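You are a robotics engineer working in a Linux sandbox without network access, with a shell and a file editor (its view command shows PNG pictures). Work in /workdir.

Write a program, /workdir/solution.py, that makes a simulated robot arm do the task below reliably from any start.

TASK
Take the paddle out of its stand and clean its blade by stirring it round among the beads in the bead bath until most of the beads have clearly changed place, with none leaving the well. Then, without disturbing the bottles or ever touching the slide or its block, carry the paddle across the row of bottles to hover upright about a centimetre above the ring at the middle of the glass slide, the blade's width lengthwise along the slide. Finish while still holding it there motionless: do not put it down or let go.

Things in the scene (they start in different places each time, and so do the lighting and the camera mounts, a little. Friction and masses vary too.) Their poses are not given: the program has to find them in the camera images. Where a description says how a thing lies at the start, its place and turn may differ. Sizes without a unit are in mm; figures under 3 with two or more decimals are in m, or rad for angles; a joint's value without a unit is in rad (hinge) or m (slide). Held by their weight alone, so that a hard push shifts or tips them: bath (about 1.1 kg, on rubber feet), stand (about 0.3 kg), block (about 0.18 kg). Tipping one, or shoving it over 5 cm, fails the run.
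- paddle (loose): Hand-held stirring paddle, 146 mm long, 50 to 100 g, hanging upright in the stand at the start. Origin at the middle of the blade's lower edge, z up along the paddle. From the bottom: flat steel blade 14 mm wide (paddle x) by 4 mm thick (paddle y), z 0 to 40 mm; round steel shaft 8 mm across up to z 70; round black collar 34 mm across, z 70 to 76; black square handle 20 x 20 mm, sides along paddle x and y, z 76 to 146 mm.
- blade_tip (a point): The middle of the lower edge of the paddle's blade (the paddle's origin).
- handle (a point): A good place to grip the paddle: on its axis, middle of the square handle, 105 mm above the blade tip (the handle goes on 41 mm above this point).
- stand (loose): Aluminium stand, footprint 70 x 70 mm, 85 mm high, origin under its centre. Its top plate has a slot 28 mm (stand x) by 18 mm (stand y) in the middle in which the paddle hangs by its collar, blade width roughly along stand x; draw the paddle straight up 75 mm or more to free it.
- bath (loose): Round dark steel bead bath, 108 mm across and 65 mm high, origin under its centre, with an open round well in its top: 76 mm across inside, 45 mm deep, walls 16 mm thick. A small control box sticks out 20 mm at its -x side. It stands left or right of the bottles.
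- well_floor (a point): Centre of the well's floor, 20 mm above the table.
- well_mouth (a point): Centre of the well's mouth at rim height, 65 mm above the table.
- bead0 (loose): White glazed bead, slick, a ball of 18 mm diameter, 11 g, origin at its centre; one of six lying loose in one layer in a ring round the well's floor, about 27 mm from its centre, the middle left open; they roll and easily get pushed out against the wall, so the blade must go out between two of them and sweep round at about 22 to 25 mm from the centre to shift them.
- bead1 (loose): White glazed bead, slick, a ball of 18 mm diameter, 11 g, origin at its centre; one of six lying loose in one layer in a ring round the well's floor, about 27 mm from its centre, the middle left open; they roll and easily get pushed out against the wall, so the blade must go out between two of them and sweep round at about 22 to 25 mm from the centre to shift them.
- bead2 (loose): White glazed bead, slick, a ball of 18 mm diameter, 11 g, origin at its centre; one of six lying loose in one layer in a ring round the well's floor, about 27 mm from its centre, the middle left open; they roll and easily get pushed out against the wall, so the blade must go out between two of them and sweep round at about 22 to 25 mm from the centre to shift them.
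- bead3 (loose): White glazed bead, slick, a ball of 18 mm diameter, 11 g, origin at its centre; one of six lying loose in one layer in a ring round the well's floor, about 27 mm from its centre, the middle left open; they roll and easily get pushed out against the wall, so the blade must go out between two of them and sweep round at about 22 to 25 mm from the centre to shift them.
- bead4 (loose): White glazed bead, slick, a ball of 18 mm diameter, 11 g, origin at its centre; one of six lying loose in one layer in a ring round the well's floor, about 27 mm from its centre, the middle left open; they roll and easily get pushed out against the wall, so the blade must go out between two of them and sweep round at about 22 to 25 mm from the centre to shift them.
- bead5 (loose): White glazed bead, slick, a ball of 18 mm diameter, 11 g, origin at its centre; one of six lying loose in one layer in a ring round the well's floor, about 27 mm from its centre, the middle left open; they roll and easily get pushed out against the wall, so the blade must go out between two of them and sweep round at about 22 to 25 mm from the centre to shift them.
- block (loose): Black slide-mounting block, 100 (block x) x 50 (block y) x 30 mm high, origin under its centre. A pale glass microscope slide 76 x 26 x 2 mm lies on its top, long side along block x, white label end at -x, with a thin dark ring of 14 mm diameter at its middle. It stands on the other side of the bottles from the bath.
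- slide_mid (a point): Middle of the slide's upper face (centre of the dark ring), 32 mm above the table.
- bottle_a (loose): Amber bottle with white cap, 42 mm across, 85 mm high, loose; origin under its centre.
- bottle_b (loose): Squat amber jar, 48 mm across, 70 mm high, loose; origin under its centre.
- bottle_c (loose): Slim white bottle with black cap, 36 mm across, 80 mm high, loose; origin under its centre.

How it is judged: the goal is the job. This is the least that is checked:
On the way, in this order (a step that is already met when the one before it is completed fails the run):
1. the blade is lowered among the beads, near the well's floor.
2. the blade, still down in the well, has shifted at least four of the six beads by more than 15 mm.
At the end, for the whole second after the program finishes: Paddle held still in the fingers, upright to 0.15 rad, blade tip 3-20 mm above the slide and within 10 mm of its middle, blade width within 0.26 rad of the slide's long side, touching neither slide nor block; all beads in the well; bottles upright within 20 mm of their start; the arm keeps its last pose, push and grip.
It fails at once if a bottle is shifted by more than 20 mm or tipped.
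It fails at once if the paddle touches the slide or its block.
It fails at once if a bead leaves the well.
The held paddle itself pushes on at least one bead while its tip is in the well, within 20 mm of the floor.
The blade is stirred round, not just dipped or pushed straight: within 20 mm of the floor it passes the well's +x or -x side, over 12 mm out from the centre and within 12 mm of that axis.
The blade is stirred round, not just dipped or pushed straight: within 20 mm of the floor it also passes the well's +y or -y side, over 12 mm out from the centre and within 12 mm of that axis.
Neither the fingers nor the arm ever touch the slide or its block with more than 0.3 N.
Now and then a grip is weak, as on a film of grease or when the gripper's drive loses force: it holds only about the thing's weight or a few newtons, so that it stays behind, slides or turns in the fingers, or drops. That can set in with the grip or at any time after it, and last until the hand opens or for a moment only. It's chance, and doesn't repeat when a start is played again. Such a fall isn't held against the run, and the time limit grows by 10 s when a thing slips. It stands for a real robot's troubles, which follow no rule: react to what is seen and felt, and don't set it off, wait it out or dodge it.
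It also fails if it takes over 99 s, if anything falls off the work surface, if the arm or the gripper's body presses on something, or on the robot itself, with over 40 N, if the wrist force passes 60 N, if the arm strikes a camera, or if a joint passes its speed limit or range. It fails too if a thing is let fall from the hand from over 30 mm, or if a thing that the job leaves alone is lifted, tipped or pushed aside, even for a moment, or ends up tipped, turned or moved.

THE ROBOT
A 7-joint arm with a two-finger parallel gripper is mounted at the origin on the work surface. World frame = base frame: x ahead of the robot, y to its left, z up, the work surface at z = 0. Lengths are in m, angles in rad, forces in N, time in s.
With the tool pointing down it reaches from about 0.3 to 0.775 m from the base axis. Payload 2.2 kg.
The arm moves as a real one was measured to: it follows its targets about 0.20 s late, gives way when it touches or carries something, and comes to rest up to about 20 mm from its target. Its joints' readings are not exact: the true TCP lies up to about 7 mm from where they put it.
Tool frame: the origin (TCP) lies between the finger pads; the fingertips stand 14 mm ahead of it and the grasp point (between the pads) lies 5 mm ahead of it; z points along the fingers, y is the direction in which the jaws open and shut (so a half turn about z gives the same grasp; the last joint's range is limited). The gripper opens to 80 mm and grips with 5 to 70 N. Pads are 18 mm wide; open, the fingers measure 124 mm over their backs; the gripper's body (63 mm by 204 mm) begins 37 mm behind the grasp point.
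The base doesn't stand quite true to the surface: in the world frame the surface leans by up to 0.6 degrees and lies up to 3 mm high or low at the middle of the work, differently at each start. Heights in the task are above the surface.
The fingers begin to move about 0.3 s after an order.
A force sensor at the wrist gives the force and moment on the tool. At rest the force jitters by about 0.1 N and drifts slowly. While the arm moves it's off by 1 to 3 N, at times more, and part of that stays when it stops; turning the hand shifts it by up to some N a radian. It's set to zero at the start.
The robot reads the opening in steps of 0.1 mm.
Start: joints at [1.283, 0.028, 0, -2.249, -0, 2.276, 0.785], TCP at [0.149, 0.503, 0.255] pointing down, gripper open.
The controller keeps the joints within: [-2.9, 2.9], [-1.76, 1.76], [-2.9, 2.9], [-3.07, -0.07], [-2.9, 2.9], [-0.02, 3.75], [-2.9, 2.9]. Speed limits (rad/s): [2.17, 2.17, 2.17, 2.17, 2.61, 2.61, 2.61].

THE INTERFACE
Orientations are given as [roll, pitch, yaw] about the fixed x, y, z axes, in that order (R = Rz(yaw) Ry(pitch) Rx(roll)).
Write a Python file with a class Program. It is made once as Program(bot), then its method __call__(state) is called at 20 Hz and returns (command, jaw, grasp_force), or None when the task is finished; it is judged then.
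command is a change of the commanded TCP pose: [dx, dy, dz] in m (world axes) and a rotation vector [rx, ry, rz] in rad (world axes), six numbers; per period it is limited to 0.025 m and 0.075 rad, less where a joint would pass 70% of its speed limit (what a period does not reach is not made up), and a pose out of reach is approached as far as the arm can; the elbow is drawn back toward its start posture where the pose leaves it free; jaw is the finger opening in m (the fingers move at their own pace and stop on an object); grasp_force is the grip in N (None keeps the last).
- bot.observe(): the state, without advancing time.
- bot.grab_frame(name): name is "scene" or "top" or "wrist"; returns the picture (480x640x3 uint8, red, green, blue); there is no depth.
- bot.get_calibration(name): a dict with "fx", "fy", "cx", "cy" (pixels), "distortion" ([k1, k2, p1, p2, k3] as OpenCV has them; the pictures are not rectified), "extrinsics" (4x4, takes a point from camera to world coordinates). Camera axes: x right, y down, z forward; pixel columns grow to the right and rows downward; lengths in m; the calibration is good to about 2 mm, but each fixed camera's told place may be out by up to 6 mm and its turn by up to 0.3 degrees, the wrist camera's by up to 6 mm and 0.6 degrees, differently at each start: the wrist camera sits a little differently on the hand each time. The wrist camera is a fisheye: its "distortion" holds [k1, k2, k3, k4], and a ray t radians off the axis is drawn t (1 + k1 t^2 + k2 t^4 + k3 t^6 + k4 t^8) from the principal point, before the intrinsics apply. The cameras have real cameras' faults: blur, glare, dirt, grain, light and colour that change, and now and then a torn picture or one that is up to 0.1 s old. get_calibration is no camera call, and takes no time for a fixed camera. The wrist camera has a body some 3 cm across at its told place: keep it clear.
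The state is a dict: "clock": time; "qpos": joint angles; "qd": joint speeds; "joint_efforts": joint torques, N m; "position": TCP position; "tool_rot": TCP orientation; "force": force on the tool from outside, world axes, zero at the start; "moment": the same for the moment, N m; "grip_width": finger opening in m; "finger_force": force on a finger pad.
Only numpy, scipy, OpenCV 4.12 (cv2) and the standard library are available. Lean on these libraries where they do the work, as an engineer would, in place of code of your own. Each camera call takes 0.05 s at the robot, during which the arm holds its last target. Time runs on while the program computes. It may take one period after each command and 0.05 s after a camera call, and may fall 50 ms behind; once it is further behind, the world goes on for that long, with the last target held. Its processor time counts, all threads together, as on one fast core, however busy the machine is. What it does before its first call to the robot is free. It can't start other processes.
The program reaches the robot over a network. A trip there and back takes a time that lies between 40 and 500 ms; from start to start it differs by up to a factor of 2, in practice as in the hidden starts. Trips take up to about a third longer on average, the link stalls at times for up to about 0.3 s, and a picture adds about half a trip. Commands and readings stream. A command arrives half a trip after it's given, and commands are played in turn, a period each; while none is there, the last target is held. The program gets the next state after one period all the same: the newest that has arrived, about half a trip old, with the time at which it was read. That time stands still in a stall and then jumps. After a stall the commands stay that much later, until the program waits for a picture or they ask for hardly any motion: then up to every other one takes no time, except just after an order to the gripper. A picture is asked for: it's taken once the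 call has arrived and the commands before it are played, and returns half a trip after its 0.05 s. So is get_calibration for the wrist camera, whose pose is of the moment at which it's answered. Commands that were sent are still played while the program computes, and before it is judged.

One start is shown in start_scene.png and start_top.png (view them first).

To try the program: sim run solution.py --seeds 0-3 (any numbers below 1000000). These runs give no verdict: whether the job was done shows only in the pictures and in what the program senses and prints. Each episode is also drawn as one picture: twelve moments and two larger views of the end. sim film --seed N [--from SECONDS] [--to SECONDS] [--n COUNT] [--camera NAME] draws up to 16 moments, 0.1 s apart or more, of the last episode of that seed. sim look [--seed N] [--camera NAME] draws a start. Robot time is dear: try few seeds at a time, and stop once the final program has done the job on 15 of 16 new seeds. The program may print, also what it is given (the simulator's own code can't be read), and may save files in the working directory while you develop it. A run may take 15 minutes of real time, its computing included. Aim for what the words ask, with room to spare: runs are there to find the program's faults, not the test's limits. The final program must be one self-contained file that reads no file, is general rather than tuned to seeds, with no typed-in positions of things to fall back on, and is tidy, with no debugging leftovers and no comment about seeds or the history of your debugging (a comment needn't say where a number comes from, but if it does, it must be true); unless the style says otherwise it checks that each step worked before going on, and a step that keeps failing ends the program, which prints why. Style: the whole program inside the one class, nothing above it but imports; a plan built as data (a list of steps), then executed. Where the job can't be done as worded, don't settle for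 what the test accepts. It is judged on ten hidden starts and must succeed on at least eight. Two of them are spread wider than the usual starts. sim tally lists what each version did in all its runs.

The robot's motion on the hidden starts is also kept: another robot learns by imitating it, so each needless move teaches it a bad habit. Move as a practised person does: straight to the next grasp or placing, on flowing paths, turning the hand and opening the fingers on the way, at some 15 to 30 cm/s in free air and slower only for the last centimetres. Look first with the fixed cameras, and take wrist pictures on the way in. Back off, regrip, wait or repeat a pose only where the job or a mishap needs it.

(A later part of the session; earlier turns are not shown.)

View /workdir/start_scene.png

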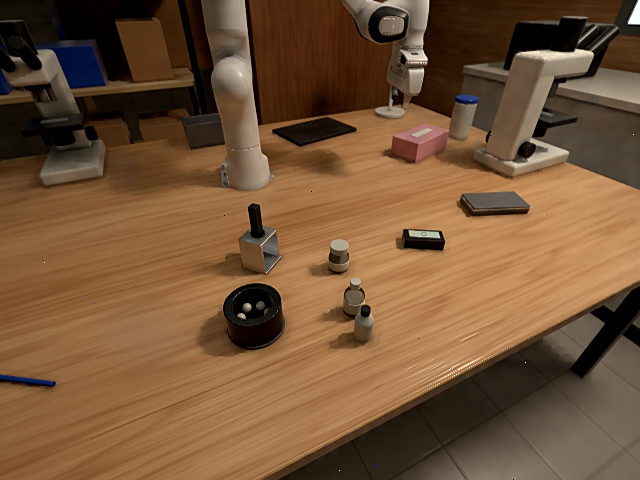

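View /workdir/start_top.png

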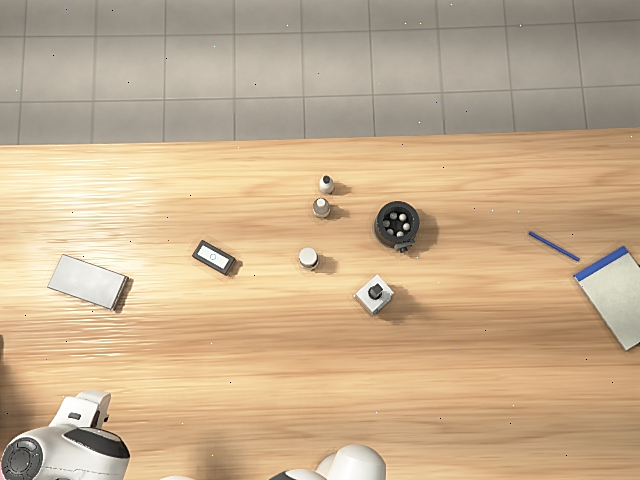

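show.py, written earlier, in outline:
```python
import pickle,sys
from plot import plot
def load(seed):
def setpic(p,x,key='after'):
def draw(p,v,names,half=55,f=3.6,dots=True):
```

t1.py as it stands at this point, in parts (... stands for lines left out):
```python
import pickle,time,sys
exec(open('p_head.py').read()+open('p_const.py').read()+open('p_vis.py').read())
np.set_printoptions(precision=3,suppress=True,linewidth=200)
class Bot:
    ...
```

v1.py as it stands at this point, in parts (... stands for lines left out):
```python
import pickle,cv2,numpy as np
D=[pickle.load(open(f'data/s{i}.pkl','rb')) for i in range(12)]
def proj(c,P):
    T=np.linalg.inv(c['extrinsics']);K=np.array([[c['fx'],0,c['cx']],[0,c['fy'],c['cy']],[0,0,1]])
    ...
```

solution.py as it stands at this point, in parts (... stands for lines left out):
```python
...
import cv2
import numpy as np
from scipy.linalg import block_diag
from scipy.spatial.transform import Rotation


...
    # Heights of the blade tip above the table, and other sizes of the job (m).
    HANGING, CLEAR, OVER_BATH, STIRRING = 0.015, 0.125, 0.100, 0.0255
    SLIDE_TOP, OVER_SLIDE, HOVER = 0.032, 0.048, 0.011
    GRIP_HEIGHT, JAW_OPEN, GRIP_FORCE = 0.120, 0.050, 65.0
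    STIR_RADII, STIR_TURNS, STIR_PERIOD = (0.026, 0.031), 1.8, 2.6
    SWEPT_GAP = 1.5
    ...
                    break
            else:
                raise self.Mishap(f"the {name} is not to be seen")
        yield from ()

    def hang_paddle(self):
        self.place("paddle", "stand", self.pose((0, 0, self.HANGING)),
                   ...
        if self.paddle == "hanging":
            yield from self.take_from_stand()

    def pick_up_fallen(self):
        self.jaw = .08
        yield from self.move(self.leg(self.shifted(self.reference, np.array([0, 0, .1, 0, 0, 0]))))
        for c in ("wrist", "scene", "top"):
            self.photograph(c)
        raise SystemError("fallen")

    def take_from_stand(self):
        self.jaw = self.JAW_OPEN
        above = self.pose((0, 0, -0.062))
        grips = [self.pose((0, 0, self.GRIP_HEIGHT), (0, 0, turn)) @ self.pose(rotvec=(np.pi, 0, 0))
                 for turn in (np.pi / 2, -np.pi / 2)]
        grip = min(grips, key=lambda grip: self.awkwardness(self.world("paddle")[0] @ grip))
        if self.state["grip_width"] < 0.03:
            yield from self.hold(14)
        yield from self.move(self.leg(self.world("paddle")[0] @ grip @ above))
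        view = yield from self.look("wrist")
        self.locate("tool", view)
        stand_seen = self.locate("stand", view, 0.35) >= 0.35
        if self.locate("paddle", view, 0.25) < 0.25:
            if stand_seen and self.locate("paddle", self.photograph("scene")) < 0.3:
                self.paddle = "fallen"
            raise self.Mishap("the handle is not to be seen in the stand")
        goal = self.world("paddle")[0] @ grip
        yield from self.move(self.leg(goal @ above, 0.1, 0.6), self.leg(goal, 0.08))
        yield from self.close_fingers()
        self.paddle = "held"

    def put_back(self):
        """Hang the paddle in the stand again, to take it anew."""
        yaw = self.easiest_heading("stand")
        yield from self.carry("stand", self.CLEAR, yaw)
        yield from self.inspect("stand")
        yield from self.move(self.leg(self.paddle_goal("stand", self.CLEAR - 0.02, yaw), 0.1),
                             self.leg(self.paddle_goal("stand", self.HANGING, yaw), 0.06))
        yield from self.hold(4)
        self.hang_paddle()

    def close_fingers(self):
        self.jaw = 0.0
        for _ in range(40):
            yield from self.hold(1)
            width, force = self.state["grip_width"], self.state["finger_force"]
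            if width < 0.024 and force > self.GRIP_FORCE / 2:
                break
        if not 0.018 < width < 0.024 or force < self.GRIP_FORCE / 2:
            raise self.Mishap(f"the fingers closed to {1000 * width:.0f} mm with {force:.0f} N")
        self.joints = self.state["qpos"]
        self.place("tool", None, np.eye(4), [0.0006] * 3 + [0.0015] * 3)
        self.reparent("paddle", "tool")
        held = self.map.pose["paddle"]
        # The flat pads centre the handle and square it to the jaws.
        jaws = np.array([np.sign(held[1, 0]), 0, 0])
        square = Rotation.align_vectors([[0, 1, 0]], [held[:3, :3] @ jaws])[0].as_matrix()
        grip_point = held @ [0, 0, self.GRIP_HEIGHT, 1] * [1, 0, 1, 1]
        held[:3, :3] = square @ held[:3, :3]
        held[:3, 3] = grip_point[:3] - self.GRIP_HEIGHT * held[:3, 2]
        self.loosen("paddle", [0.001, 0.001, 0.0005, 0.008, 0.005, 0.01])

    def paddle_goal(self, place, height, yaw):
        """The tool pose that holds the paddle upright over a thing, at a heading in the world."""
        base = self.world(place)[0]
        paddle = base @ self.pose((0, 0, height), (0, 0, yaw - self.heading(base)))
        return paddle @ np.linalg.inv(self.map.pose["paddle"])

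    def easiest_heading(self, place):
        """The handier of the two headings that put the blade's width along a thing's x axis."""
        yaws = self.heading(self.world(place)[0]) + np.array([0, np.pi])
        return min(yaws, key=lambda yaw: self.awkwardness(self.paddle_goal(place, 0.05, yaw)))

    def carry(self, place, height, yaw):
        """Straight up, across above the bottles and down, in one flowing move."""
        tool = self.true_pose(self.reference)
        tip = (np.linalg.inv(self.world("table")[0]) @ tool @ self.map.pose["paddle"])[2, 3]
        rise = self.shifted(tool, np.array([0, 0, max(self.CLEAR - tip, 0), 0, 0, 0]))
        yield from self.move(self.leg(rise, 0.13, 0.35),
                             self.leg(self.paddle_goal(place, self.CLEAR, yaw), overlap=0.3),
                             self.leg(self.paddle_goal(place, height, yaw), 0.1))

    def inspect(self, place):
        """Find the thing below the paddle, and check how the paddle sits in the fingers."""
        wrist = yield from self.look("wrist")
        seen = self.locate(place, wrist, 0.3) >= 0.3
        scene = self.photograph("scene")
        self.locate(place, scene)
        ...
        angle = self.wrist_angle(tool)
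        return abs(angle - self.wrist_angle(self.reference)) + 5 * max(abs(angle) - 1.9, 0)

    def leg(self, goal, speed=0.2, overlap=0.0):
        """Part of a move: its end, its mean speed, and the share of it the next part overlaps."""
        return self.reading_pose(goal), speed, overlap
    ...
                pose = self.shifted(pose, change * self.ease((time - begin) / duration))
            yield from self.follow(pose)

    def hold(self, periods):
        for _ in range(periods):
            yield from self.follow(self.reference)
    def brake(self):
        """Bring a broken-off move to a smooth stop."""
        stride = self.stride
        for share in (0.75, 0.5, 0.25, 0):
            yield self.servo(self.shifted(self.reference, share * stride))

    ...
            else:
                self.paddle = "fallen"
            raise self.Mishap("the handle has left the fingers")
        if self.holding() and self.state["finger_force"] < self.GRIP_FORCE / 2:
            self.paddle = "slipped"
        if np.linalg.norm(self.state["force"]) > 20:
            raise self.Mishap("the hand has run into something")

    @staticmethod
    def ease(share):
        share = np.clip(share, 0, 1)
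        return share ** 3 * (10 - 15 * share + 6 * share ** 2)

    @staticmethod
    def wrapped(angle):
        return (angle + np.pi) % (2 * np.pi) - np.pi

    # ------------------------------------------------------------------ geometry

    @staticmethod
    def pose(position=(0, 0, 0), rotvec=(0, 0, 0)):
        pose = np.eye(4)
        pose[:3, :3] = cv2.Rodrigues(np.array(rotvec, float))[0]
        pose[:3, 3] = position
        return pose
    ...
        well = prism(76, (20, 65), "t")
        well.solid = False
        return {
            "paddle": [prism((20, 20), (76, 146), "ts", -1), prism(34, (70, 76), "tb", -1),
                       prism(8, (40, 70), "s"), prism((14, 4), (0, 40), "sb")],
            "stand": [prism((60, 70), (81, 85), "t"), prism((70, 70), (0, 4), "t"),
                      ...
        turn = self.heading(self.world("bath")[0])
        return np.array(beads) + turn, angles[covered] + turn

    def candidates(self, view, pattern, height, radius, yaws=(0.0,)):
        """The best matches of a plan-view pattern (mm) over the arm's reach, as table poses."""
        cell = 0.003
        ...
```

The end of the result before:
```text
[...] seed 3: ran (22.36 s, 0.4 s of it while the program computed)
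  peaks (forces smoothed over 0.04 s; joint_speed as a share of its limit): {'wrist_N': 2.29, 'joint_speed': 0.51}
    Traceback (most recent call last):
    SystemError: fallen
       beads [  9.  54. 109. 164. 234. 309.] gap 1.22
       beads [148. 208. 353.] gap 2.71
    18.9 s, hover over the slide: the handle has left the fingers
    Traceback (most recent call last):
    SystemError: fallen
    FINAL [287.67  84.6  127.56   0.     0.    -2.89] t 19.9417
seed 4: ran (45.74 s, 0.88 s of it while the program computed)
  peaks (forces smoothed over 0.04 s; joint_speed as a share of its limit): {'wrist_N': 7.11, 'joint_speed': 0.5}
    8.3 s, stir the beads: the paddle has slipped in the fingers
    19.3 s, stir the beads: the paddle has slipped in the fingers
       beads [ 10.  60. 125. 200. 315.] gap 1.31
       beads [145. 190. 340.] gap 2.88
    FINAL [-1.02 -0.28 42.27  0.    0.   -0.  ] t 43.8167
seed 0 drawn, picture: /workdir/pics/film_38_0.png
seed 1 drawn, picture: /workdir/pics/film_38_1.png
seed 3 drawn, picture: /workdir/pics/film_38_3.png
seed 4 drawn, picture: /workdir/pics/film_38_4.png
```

```bash
cd /workdir; awk '/^seed 4: ran/,0' last.log | cut -c1-150; python3 - <<'E'
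from show import *
rows=[]
for s in (1,3):
    L,p=load(s);r=[]
    for x in L['pics'][-3:]: r.append(x['im'][:,:,::-1])
    rows.append(np.hstack(r))
cv2.imwrite('pics/b.png',np.vstack(rows))
E
python3 show.py 4 >/dev/null; cp pics/a.png pics/c.png;  python3 - <<'E'
from show import *
rows=[]
for s in (1,3):
    L,p=load(s);rows.append(np.hstack([x['im'][:,:,::-1] for x in L['pics'][-3:]]))
cv2.imwrite('pics/a.png',np.vstack(rows))
E
```

View /workdir/pics/a.png

View /workdir/pics/c.png

View /workdir/pics/b.png

```text
seed 4: ran (45.74 s, 0.88 s of it while the program computed)
  peaks (forces smoothed over 0.04 s; joint_speed as a share of its limit): {'wrist_N': 7.11, 'joint_speed': 0.5}
  printed:
       adopt [0.71] True 
       adopt [0.69 0.37 0.57 0.37] True 
       adopt [0.67] True 
      4.2 2 wrist tool q=0.83 [-0.8 -0.2 -5.  -1.5 -1.3  2.6] [ 66.3   7.7 -83.4]
      4.3 2 wrist stand q=0.66 [ -3.5  10.6  -4.1 -10.7  -2.   11.3] 
      4.3 2 wrist paddle q=0.63 [ 0.4  0.6  0.1 -2.5  0.8 -7.1] [ -2.7  11.  177.8]
      8.5 3 wrist bath q=0.42 [-0.   0.9 -0.6 -1.1 -1.  -0.8] 
      8.8 4 scene bath q=0.83 [-0.  -0.1 -0.   1.1  0.2  0.1] 
       adopt [0.52 0.51] True [-1.1  3.1  2.1  0.1  0.1  7.7]
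    8.3 s, stir the beads: the paddle has slipped in the fingers
      11.3 5 wrist stand q=0.69 [-0.9 -0.1 -0.3  0.1 -2.   2.3] 
      11.6 6 scene stand q=0.58 [ 0.1 -0.1 -0.1  0.8  0.3 -2. ] 
       adopt [0.47 0.5 ] True [ 1.5 -3.4  6.1  1.3 11.6  0.2]
      15.4 7 wrist tool q=0.81 [ 0.1  0.1 -0.2 -0.7 -0.   1.7] [ 65.    7.9 -84.2]
      15.4 7 wrist stand q=0.70 [ 0.2 -0.2 -0.7 -0.7 -0.1  1.8] 
      15.4 7 wrist paddle q=0.64 [-1.   0.5 -0.2 -1.4  4.9 -2. ] [  0.8  -2.5 185.5]
      19.6 8 wrist bath q=0.41 [ 0.3  2.2  0.1 -1.9  0.2 -1.7] 
      19.8 9 scene bath q=0.83 [-0.  -0.1  0.   0.2  0.1  0. ] 
       adopt [0.51 0.48] True [ 1.4 -1.  -1.  -1.5 -0.8  2.9]
    19.3 s, stir the beads: the paddle has slipped in the fingers
      22.3 10 wrist stand q=0.65 [-0.4  0.2 -0.   0.1 -1.2  0.7] 
      22.5 11 scene stand q=0.58 [ 0.1 -0.  -0.   0.3  0.3 -1.3] 
       adopt [0.5  0.54] True [-1.   0.8 -1.3  0.8 -3.4 -3.3]
      26.5 12 wrist tool q=0.80 [-0.   0.1 -0.1 -0.4  0.   1.2] [ 64.7   7.9 -84.6]
      26.5 12 wrist stand q=0.70 [ 0.1 -0.3 -0.5 -0.  -0.2  0.8] 
      26.5 12 wrist paddle q=0.72 [-0.7 -0.8 -0.2  0.   5.4 22.6] [ -0.7  -5.1 187.2]
      30.8 13 wrist bath q=0.41 [ 0.2  1.4 -0.  -1.4 -0.  -0.8] 
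      31.0 14 scene bath q=0.84 [-0.  -0.   0.   0.2  0.1  0. ] 
       adopt [0.53 0.51] True [ 1.5 -0.6 -0.8 -2.2  1.2  1.2]
       beads [ 10.  60. 125. 200. 315.] gap 1.31
      39.0 15 wrist bath q=0.31 [ 0.6  1.  -0.1 -0.9  0.  -0.9] 
       beads [145. 190. 340.] gap 2.88
      42.2 16 wrist block q=0.65 [-0.8 -1.3 -0.1  0.8 -0.7  0.3] 
      42.5 17 scene block q=0.64 [0.1 0.1 0.1 0.4 0.  0.2] 
       adopt [0.62 0.49] True [-1.3  1.2 -0.2 -2.8 -1.4  6. ]
      44.1 18 wrist block q=0.64 [ 1.8 -0.6  0.9  1.4  1.  -0.5] 
      44.3 19 scene block q=0.66 [0.  0.  0.  0.3 0.1 0. ] 
       adopt [0.6  0.57] True [-0.   0.1  0.1 -0.6  0.6  0.5]
    data/r_1799220394206298.pkl
    FINAL [-1.02 -0.28 42.27  0.    0.   -0.  ] t 43.8167
seed 0 drawn, picture: /workdir/pics/film_38_0.png
seed 1 drawn, picture: /workdir/pics/film_38_1.png
seed 3 drawn, picture: /workdir/pics/film_38_3.png
seed 4 drawn, picture: /workdir/pics/film_38_4.png
4 run
```

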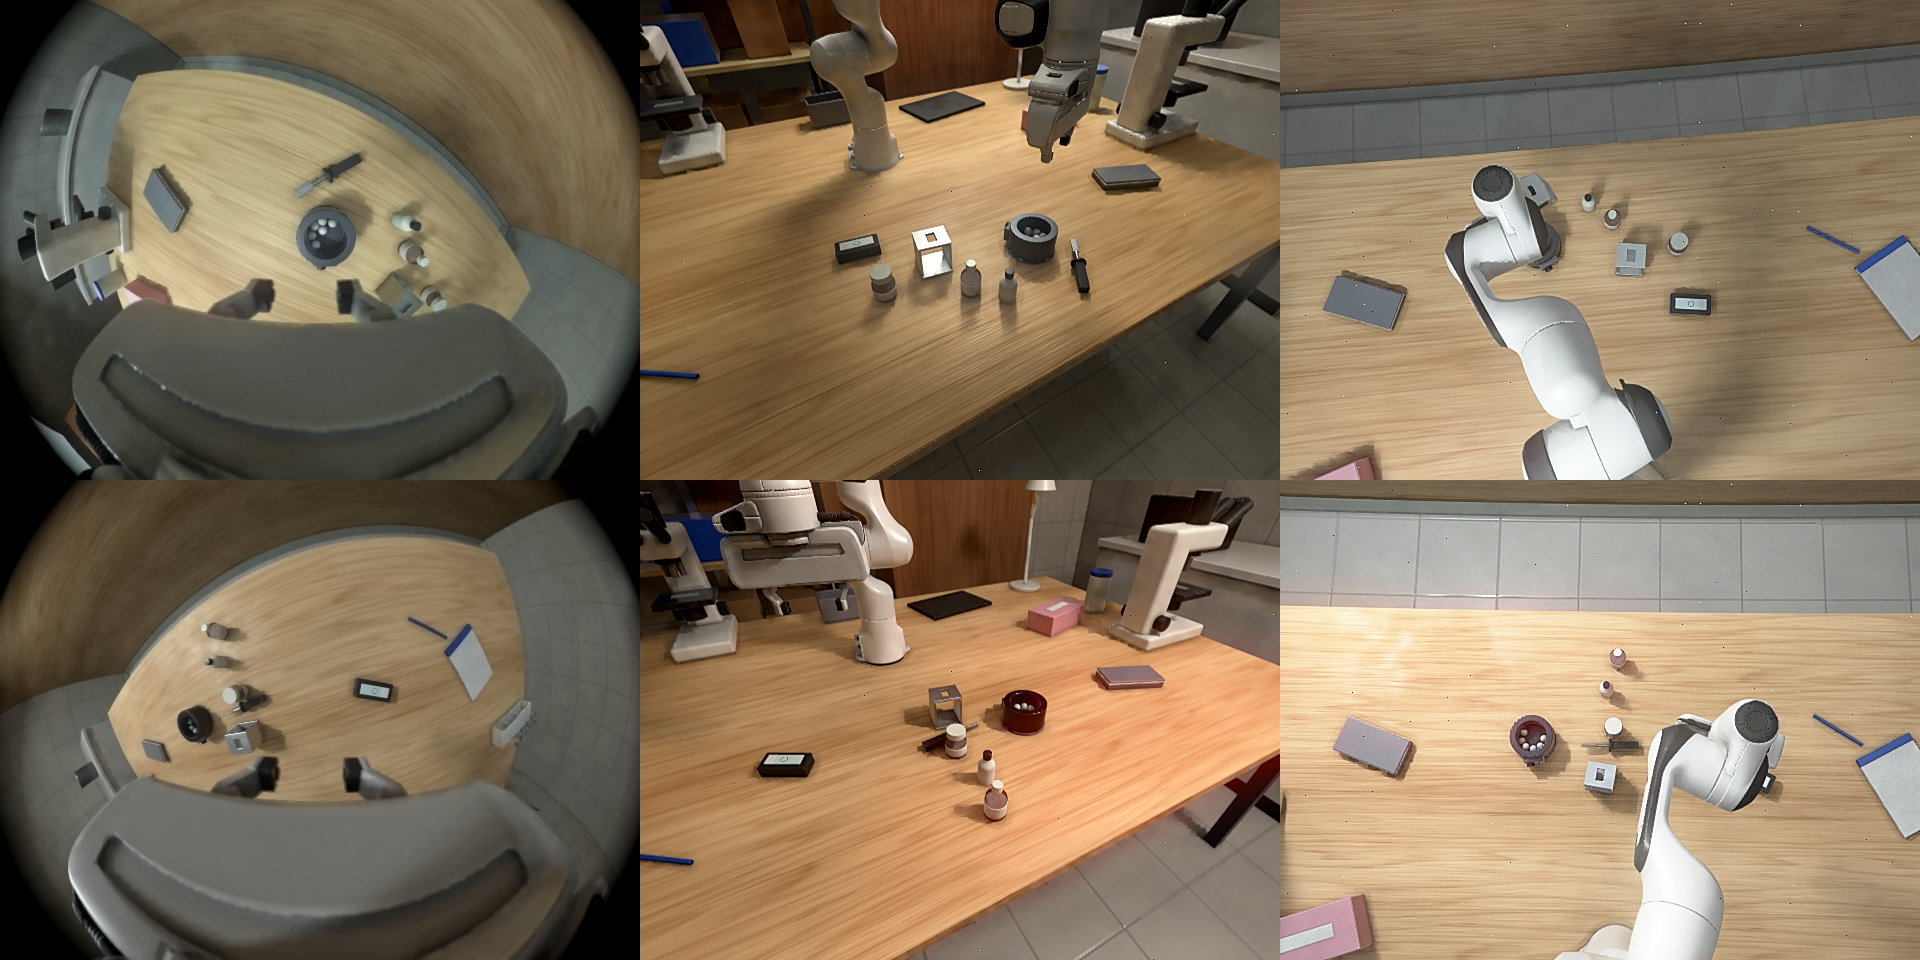

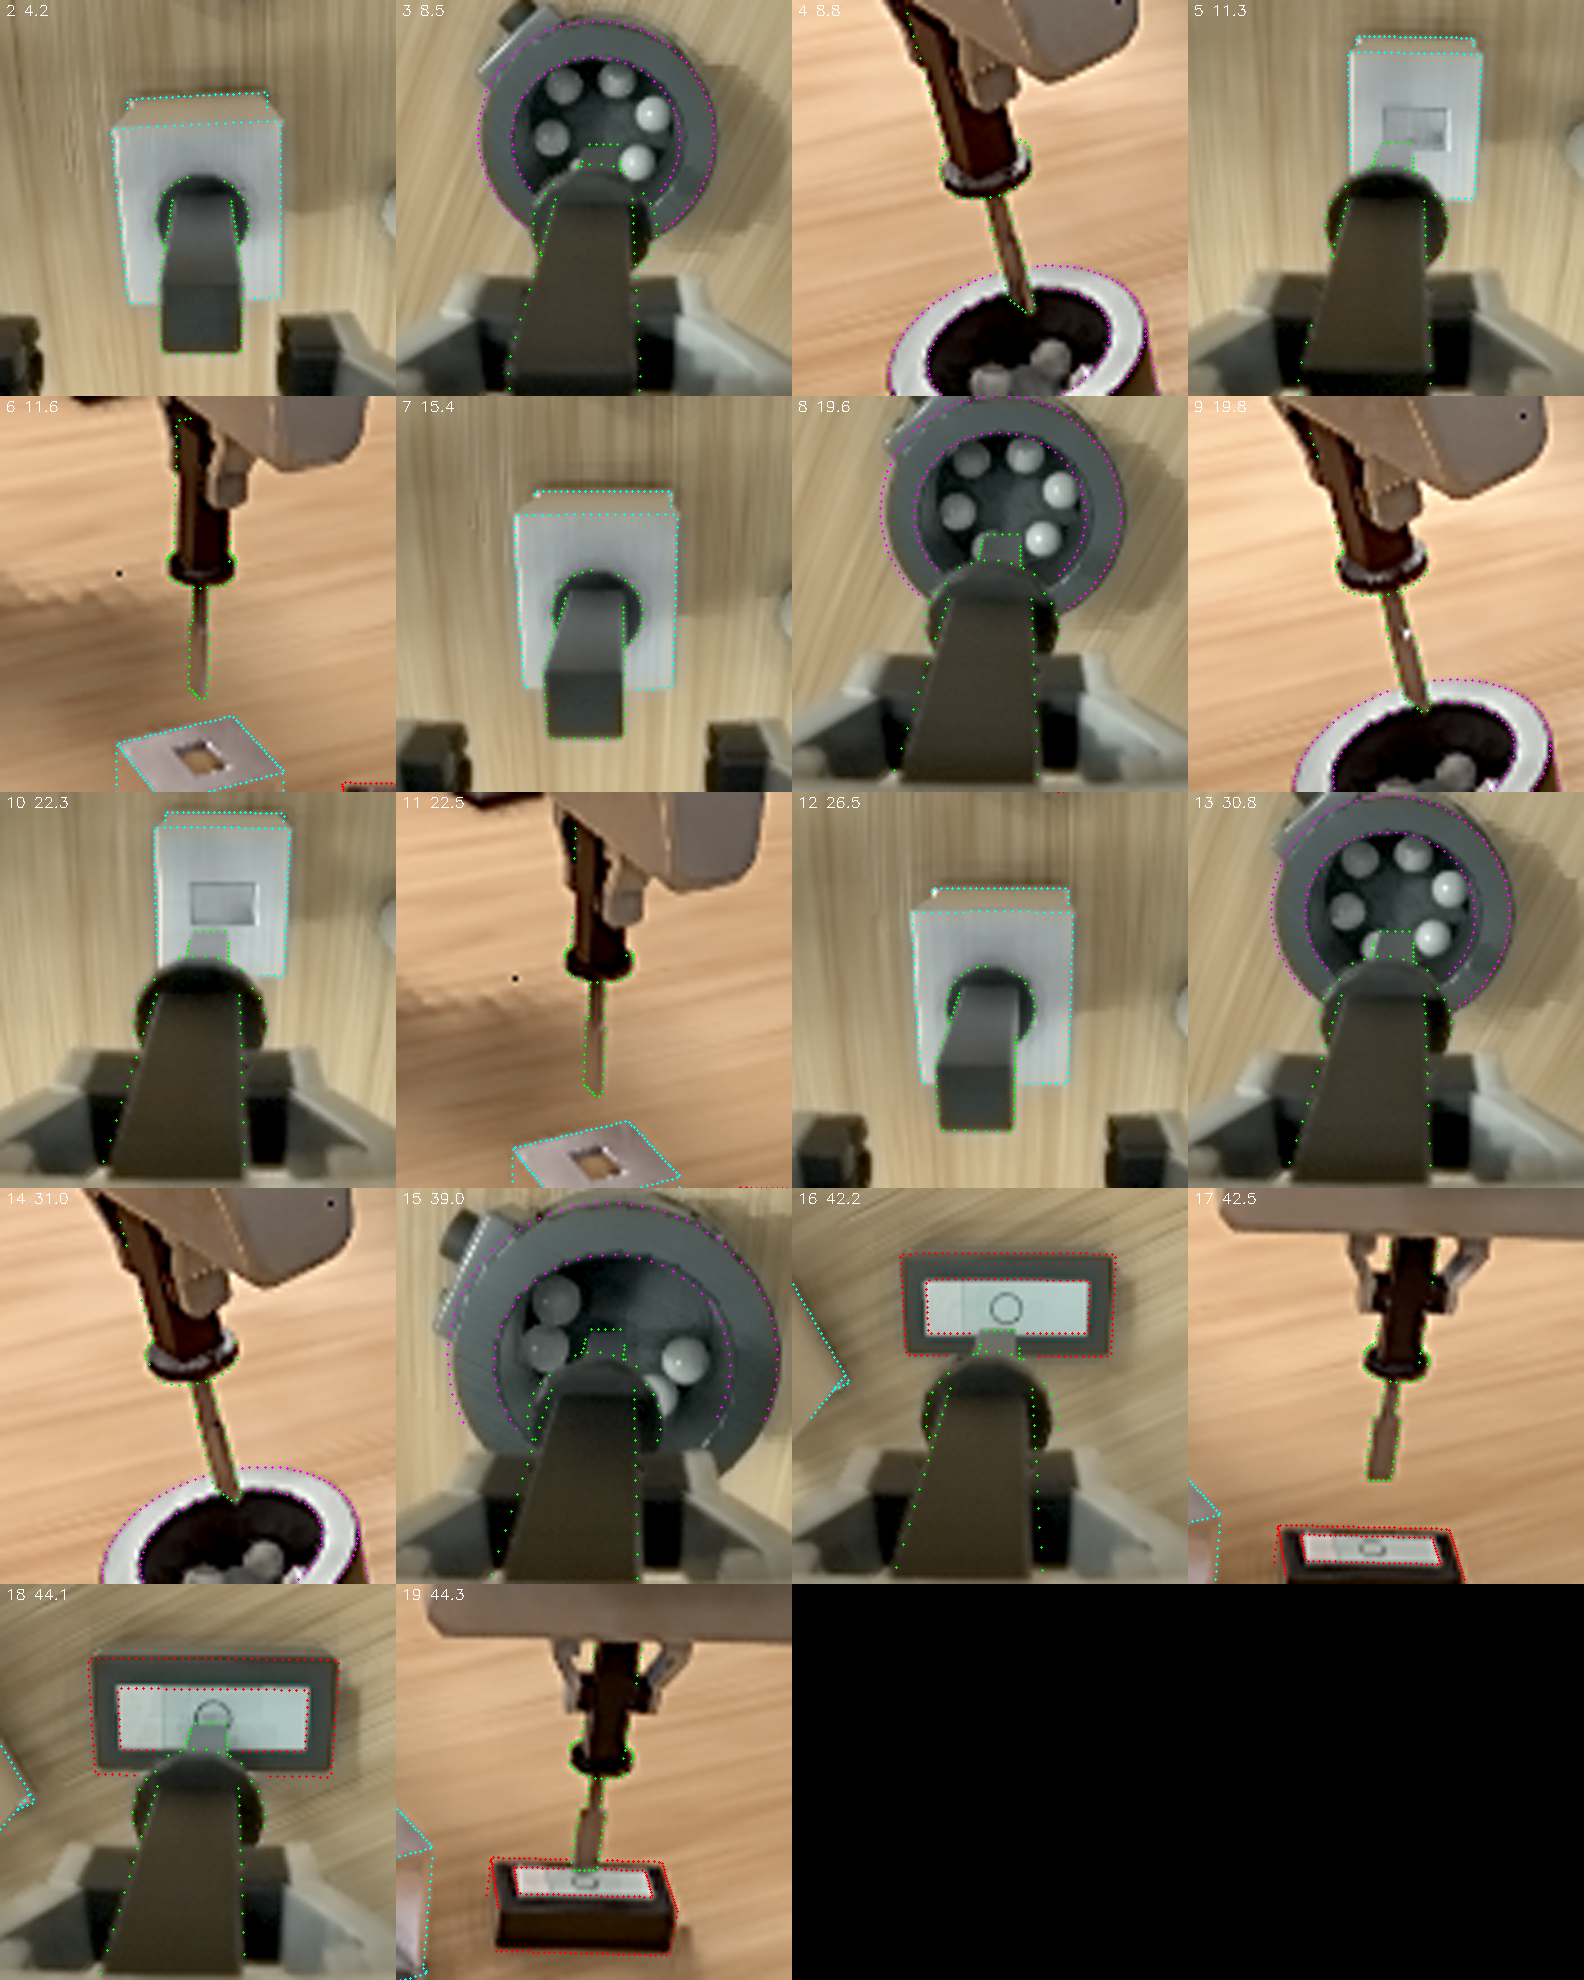

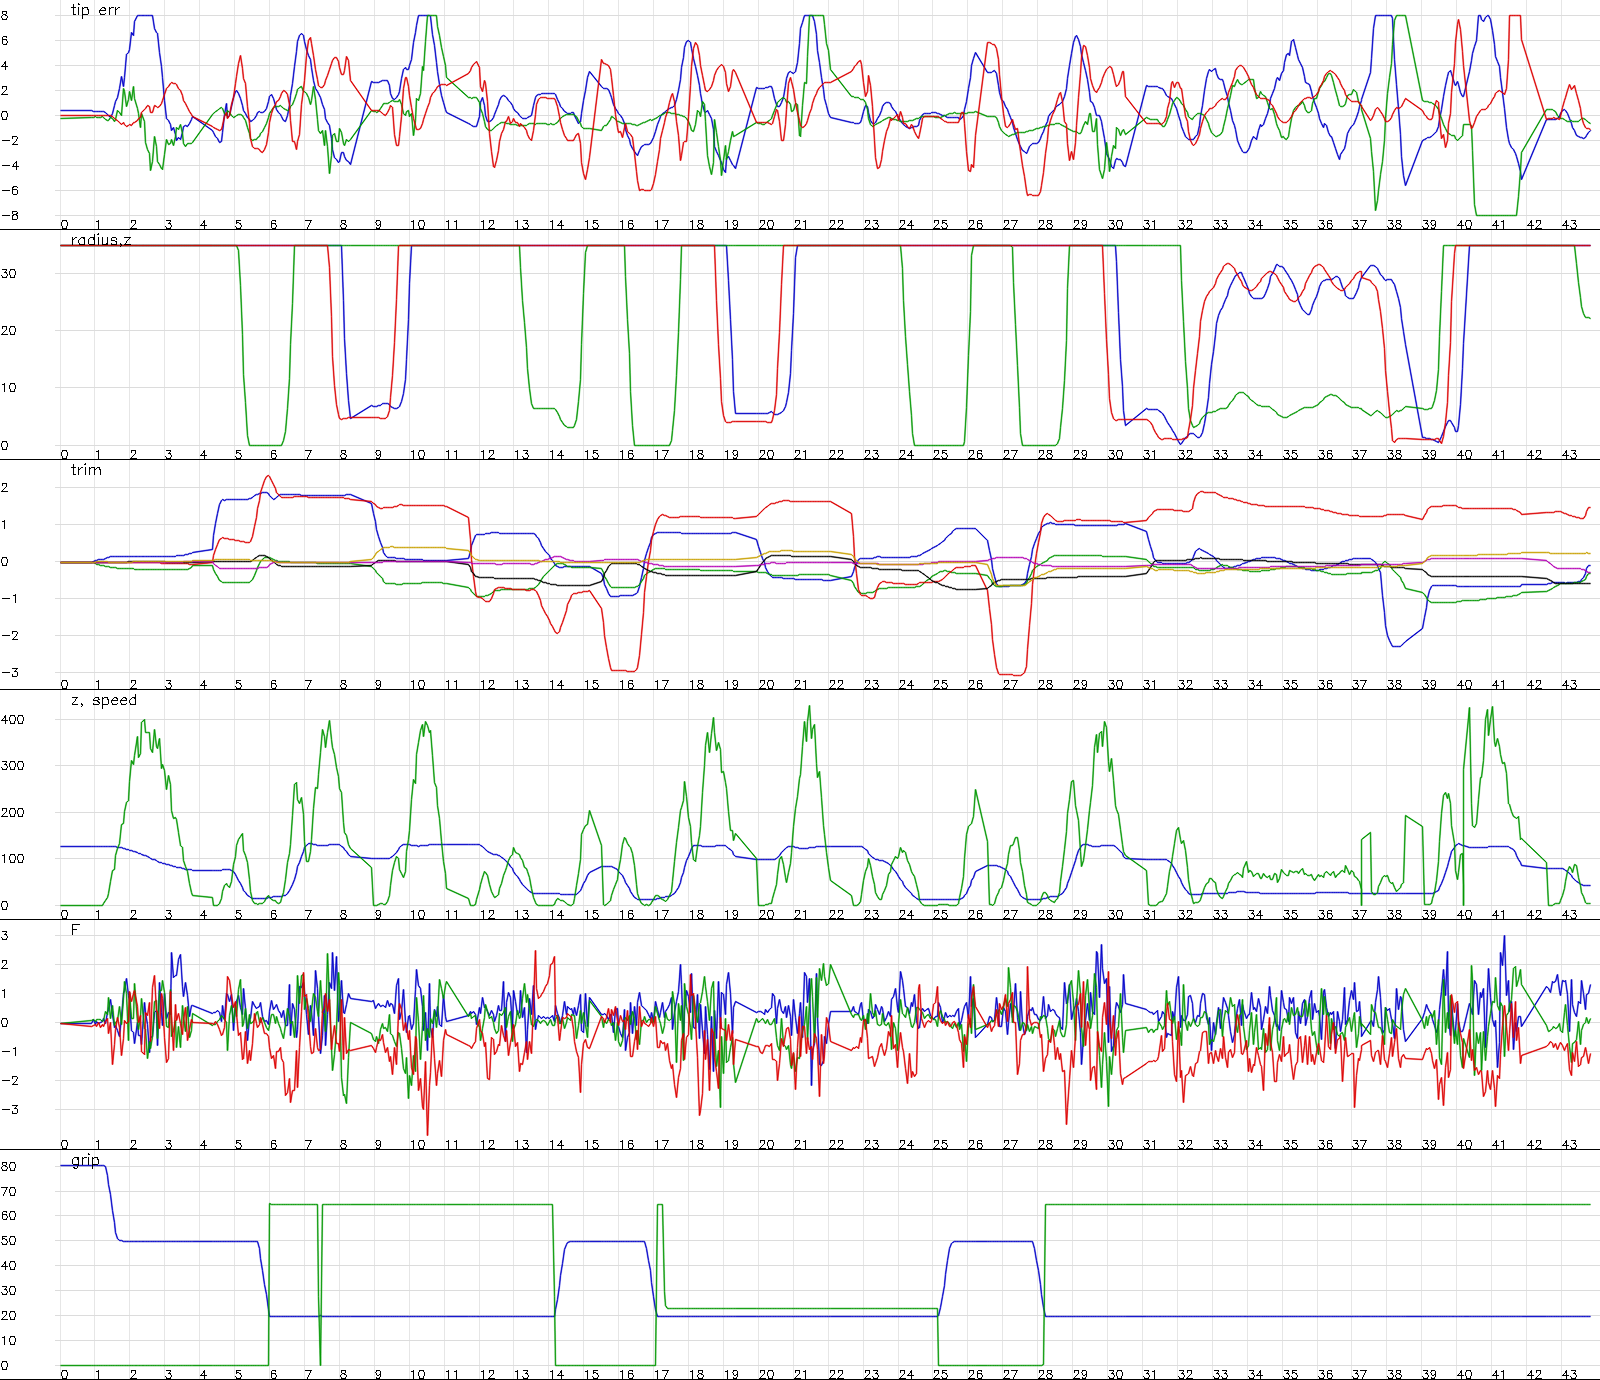

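```bash
cd /workdir; python3 - <<'E'
s=open('p_plan.py').read()
def sub(a,b,new):
    global s
    i=s.index(a);j=s.index(b,i);s=s[:i]+new+s[j:]
s=s.replace("        yield from ()\n","        self.first_views = views\n        yield from ()\n")
sub('    def pick_up_fallen','    def take_from_stand','''    def pick_up_fallen(self):
        """Take the lying paddle with the hand aslant, and bring it upright over the stand."""
        self.jaw = self.JAW_OPEN
        yield from self.move(self.leg(self.at_height(self.true_pose(self.reference), self.HIGH)))
        views = [(yield from self.look("wrist")), self.photograph("scene")]
        self.find_lying_paddle(views)
        lean, yaw = self.choose_slanted_grip()
        back = self.pose((0, 0, -0.1))
        yield from self.swing(self.at_height(self.slanted_grip(lean) @ back, self.HIGH))
        yield from self.move(self.leg(self.slanted_grip(lean) @ back))
        views = [(yield from self.look("wrist")), self.photograph("scene")]
        lying = self.map.pose["paddle"]
        if not self.adopt([partial(self.match_lying, lying, roll, views) for roll in (0, np.pi / 2)], 0.35):
            raise self.Mishap("the fallen paddle is not to be seen from close by")
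        lean, yaw = self.choose_slanted_grip([lean])
        grip = self.slanted_grip(lean)
        yield from self.move(self.leg(grip @ self.pose((0, 0, -0.04)), 0.08), self.leg(grip, 0.04))
        yield from self.hold(4)
        yield from self.close_fingers()
        self.paddle = "slipped"
        yield from self.move(self.leg(self.at_height(grip, self.HIGH), 0.12))
        yield from self.swing(self.at_height(self.paddle_goal("stand", self.CLEAR, yaw), self.HIGH))

    def find_lying_paddle(self, views):
        def handle(x, y):
            return ~((abs(x) < 38) & (abs(y) < 11) | (abs(x + 35) < 4) & (abs(y) < 17))

        # It rests on its collar and the end of its handle, the middle of which the pattern finds.
        lying = (self.pose((0, 0, 0.0135), (0, np.pi / 2 + 0.1, 0)) @ self.pose((0, 0, -0.108)))
        trials = [partial(self.match_lying, spot @ self.pose(rotvec=(0, 0, turn)) @ lying, 0, views)
                  for view in views
                  for spot in self.candidates(view, handle, 0.015, 0.051, np.arange(16) * np.pi / 16)
                  for turn in (0, np.pi)]
        if not self.adopt(trials, 0.35):
            raise self.Mishap("the fallen paddle is not to be seen lying on the table")

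    def match_lying(self, pose, roll, views):
        self.place("paddle", "table", pose @ self.pose(rotvec=(0, 0, roll)), np.zeros(6))
        about_collar = self.adjoint(self.pose((0, 0, 0.073), (0, 0, -roll)))
        level = np.abs(pose[2, :2]) < 0.7
        sigma = np.r_[np.where(level, 0.006, 0.001), 0.008, np.where(level, 0.03, 0.08), 0.05]
        self.map.cov[self.span("paddle"), self.span("paddle")] = about_collar * sigma ** 2 @ about_collar.T
        return np.mean([self.locate("paddle", view, 0.3) for view in views])

    def slanted_grip(self, lean):
        """The tool pose on the lying handle, leaning toward its end with the camera on top."""
        paddle = self.world("paddle")[0]
        grip = self.pose(rotvec=(0, 0, np.arctan2(-paddle[1, 2], -paddle[0, 2])))
        grip = grip @ self.pose(rotvec=(np.pi, 0, 0)) @ self.pose(rotvec=(0, lean, 0))
        grip[:3, 3] = (paddle @ [0, 0, self.GRIP_HEIGHT + 0.004, 1])[:3] + [0, 0, 0.0085]
        return grip

    def choose_slanted_grip(self, leans=(0.75, 0.6, 0.9, 0.45)):
        """A lean of the hand and a heading in the stand that are within reach and touch nothing."""
        stand, masks = self.world("stand")[0], [self.things_mask(view) for view in self.first_views]
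        for lean in leans:
            grip = self.slanted_grip(lean)
            approach = [grip @ self.pose((0, 0, -back)) for back in (0, 0.03, 0.06, 0.1)]
            postures = [self.solve(tool) for tool in (grip, self.at_height(approach[-1], self.HIGH))]
            if any(joints is None for joints in postures) or any(self.blocked(tool, masks) for tool in approach):
                continue
            held, options = np.linalg.inv(grip) @ self.world("paddle")[0], []
            for turn in (0, np.pi):
                tool = stand @ self.pose((0, 0, self.HANGING), (0, 0, turn)) @ np.linalg.inv(held)
                ends = [self.solve(tool), self.solve(self.at_height(tool, self.HIGH))]
                if all(joints is not None for joints in ends):
                    options.append((np.abs(ends[0] - self.HOME).max(), self.heading(stand) + turn))
            if options:
                return lean, min(options)[1]
        raise self.Mishap("the fallen paddle cannot be reached without touching something")

    def blocked(self, tool, masks):
        """Whether a low point of the hand lies on a thing in both of the first pictures."""
        body = np.mgrid[-30:31:15, -100:101:10, -100:-31:17].reshape(3, -1).T
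        fingers = np.mgrid[-10:11:20, -45:46:10, -25:15:13].reshape(3, -1).T
        points = np.vstack([body, fingers]) / 1000 @ tool[:3, :3].T + tool[:3, 3]
        hits = points[:, 2] < 0.095
        for view, mask in zip(self.first_views, masks):
            pixels = self.project(view.camera, np.linalg.inv(self.world(view.camera)[0]), points)
            hits &= self.sample(mask, pixels[None])[0] > 0
        return hits.any()

''')
s=s.replace('''        if self.state["grip_width"] < 0.03:
            yield from self.hold(14)
''','''        if self.state["grip_width"] < 0.03:
            yield from self.hold(10)
            height = (self.world("paddle")[0] @ grip @ above)[2, 3]
            yield from self.move(self.leg(self.at_height(self.true_pose(self.reference), height), 0.1))
''')
sub('    def put_back','    def close_fingers','''    def put_back(self):
        """Hang the paddle in the stand again, to take it anew."""
        yaw = self.easiest_heading("stand")
        self.joints = self.state["qpos"]
        tip = self.relative("paddle", "stand")[0][:3, 3]
        if np.hypot(*tip[:2]) > 0.01 or tip[2] > 0.07:
            yield from self.carry("stand", self.CLEAR, yaw)
            yield from self.inspect("stand")
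            yield from self.move(self.leg(self.paddle_goal("stand", 0.1, yaw), 0.1))
        else:
            yield from self.move(self.leg(self.paddle_goal("stand", tip[2], yaw), 0.1))
        yield from self.move(self.leg(self.paddle_goal("stand", self.HANGING, yaw), 0.06))
        yield from self.hold(4)
        self.hang_paddle()

''')
sub('        jaws = np.array([np.sign','        grip_point','''        across = max(held[:3, 0], held[:3, 1], key=lambda axis: abs(axis[1]))
        square = Rotation.align_vectors([[0, np.sign(across[1]), 0]], [across])[0].as_matrix()
''')
s=s.replace('''        if self.holding() and self.state["finger_force"] < self.GRIP_FORCE / 2:
            self.paddle = "slipped"
''','''        if self.paddle == "held" and self.state["finger_force"] < 0.7 * self.GRIP_FORCE:
            self.paddle = "slipped"
            raise self.Mishap("the grip has lost its force")
''')
s=s.replace("(0.75, 0.5, 0.25, 0)","np.linspace(1, 0, 7)[1:]")
s=s.replace('''    def hold(self''','''    def solve(self, tool):
        """Joint angles for a pose with the elbow upright, or None if it is out of reach."""
        free, found = [0, 1, 3, 4, 5, 6], []
        for last in (-1.8, 0, 1.8):
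            guess = np.r_[np.arctan2(tool[1, 3], tool[0, 3]), self.HOME[1:6], last][free]
            fit = least_squares(
                lambda angles: self.change(tool, self.kinematics(np.insert(angles, 2, 0))[0]), guess,
                lambda angles: self.kinematics(np.insert(angles, 2, 0))[1][:, free],
                bounds=self.JOINT_RANGE, max_nfev=25)
            if fit.cost < 1e-7:
                found.append(np.insert(fit.x, 2, 0))
        return min(found, key=lambda joints: np.abs(joints - self.HOME).sum(), default=None)

    def swing(self, goal):
        """A large turn of the hand, high over the table, laid out in joint space."""
        start, end = self.posture, self.solve(self.reading_pose(goal))
        if end is None:
            raise self.Mishap("the hand cannot be turned as needed")
        travel = self.change(self.reference, goal)
        duration = max(np.abs(end - start).max() / 0.65, np.linalg.norm(travel[:3]) / 0.18,
                       np.linalg.norm(travel[3:]) / 0.65, 1.0)
        offset = self.change(self.kinematics(start)[0], self.reference)
        for share in self.ease(np.linspace(0, 1, round(duration / self.PERIOD))):
            pose = self.kinematics(start + share * (end - start))[0]
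            yield from self.follow(self.shifted(pose, (1 - share) * offset))

    def hold(self''')
s=s.replace('''    def leg(self''','''    def at_height(self, tool, height):
        return self.shifted(tool, np.array([0, 0, height - tool[2, 3], 0, 0, 0]))

    def leg(self''')
open('p_plan.py','w').write(s)

s=open('p_vis.py').read()
s=s.replace('prism(34, (70, 76), "tb", -1)','prism(34, (70, 76), "tsb", -1)')
s=s.replace('''    def candidates(''','''    @staticmethod
    def things_mask(view):
        """Pixels whose colour stands out from the table round them, with a margin."""
        image = cv2.medianBlur(view.image, 5)
        ratio = np.log((image + 15.0) / (cv2.medianBlur(image, 91) + 15.0))
        mask = (np.abs(ratio[..., 0] - ratio[..., 2]) > 0.2) | (np.abs(ratio.mean(2) + 0.15) > 0.5)
        mask = cv2.morphologyEx(np.uint8(mask), cv2.MORPH_OPEN, np.ones((3, 3)))
        mask = cv2.morphologyEx(mask, cv2.MORPH_CLOSE, np.ones((13, 13)))
        return cv2.dilate(mask, cv2.getStructuringElement(cv2.MORPH_ELLIPSE, (9, 9)))

    def candidates(''')
open('p_vis.py','w').write(s)
s=open('p_const.py').read()
s=s.replace("    PERIOD =","    HOME = np.array([0, 0.2, 0, -2.1, 0, 2.3, 0])\n    JOINT_RANGE = ([-2.5, -1.6, -2.9, -2.6, 0.3, -2.6], [2.5, 1.6, -0.7, 2.6, 3.55, 2.6])\n    PERIOD =").replace("    GRIP_HEIGHT,","    HIGH = 0.28\n    GRIP_HEIGHT,")
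open('p_const.py','w').write(s)
E
sed -i 's/^from scipy.spatial/from scipy.optimize import least_squares\nfrom scipy.spatial/' p_head.py
cat p_head.py p_const.py p_plan.py p_vis.py > solution.py
cp data/run1.pkl data/runf1.pkl; cp data/run3.pkl data/runf3.pkl
cat > t4.py <<'E'
from show import *
import time
ims=[]
for s in sys.argv[1].split(','):
    L,p=load(s);P=L['pics'];V=[setpic(p,x) for x in P[-3:-1]];p.first_views=[SimpleNamespace(camera=x['cam'],image=x['im']) for x in P[:2]]
    ml=p.match_lying;sc=[]
    def m(*a): sc.append(ml(*a));return sc[-1]
    p.match_lying=m;t=time.process_time()
    try:
        p.find_lying_paddle(V);print(np.round(sc,2),p.world('paddle')[0][:3,2:].T,time.process_time()-t)
        ims+=[draw(p,v,['paddle']) for v in V]
        for lean in(.75,.6,.9,.45):
            g=p.slanted_grip(lean);print(lean,g[:3,0],g[:3,2],p.solve(g),[p.blocked(g@p.pose((0,0,-b)),[p.things_mask(v) for v in p.first_views]) for b in(0,.05,.1)])
        print(p.choose_slanted_grip(),time.process_time()-t)
    except p.Mishap as e: print(e,np.round(sc,2))
cv2.imwrite('pics/a.png',grid(ims,4))
ims=[]
for i in (0,2,5,8,9,11):
    d=pickle.load(open(f'data/s{i}.pkl','rb'))
    for n in('top','scene'):
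        m=Program.things_mask(SimpleNamespace(image=d[n]));im=d[n][:,:,::-1].copy();cv2.drawContours(im,cv2.findContours(m,1,1)[0],-1,(255,0,0));ims.append(im[140:400,130:530])
cv2.imwrite('pics/b.png',grid(ims,4))
E
export OMP_NUM_THREADS=1 OPENBLAS_NUM_THREADS=1; python3 t4.py f1,f3
```

View /workdir/pics/a.png

View /workdir/pics/b.png

```text
[0.24 0.48 0.11 0.11 0.07 0.06 0.15 0.1  0.03 0.07 0.1  0.12 0.23 0.49 0.04 0.05 0.24 0.48 0.04 0.05] [[ 0.819 -0.57  -0.069]
 [ 0.658  0.276  0.021]] 1.0136974859999999
0.75 [-0.6    0.418  0.682] [-0.559  0.389 -0.732] None [np.False_, np.False_, np.False_]
0.6 [-0.677  0.472  0.565] [-0.463  0.323 -0.825] None [np.False_, np.False_, np.False_]
0.9 [-0.51   0.355  0.783] [-0.643  0.448 -0.622] None [np.False_, np.False_, np.False_]
0.45 [-0.739  0.515  0.435] [-0.357  0.249 -0.9  ] None [np.False_, np.False_, np.False_]
the fallen paddle cannot be reached without touching something [0.24 0.48 0.11 0.11 0.07 0.06 0.15 0.1  0.03 0.07 0.1  0.12 0.23 0.49 0.04 0.05 0.24 0.48 0.04 0.05]
the fallen paddle is not to be seen lying on the table [0.08 0.05 0.06 0.04 0.07 0.18 0.06 0.07 0.06 0.15 0.06 0.05 0.05 0.06 0.04 0.06 0.05 0.07 0.12 0.08]
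```

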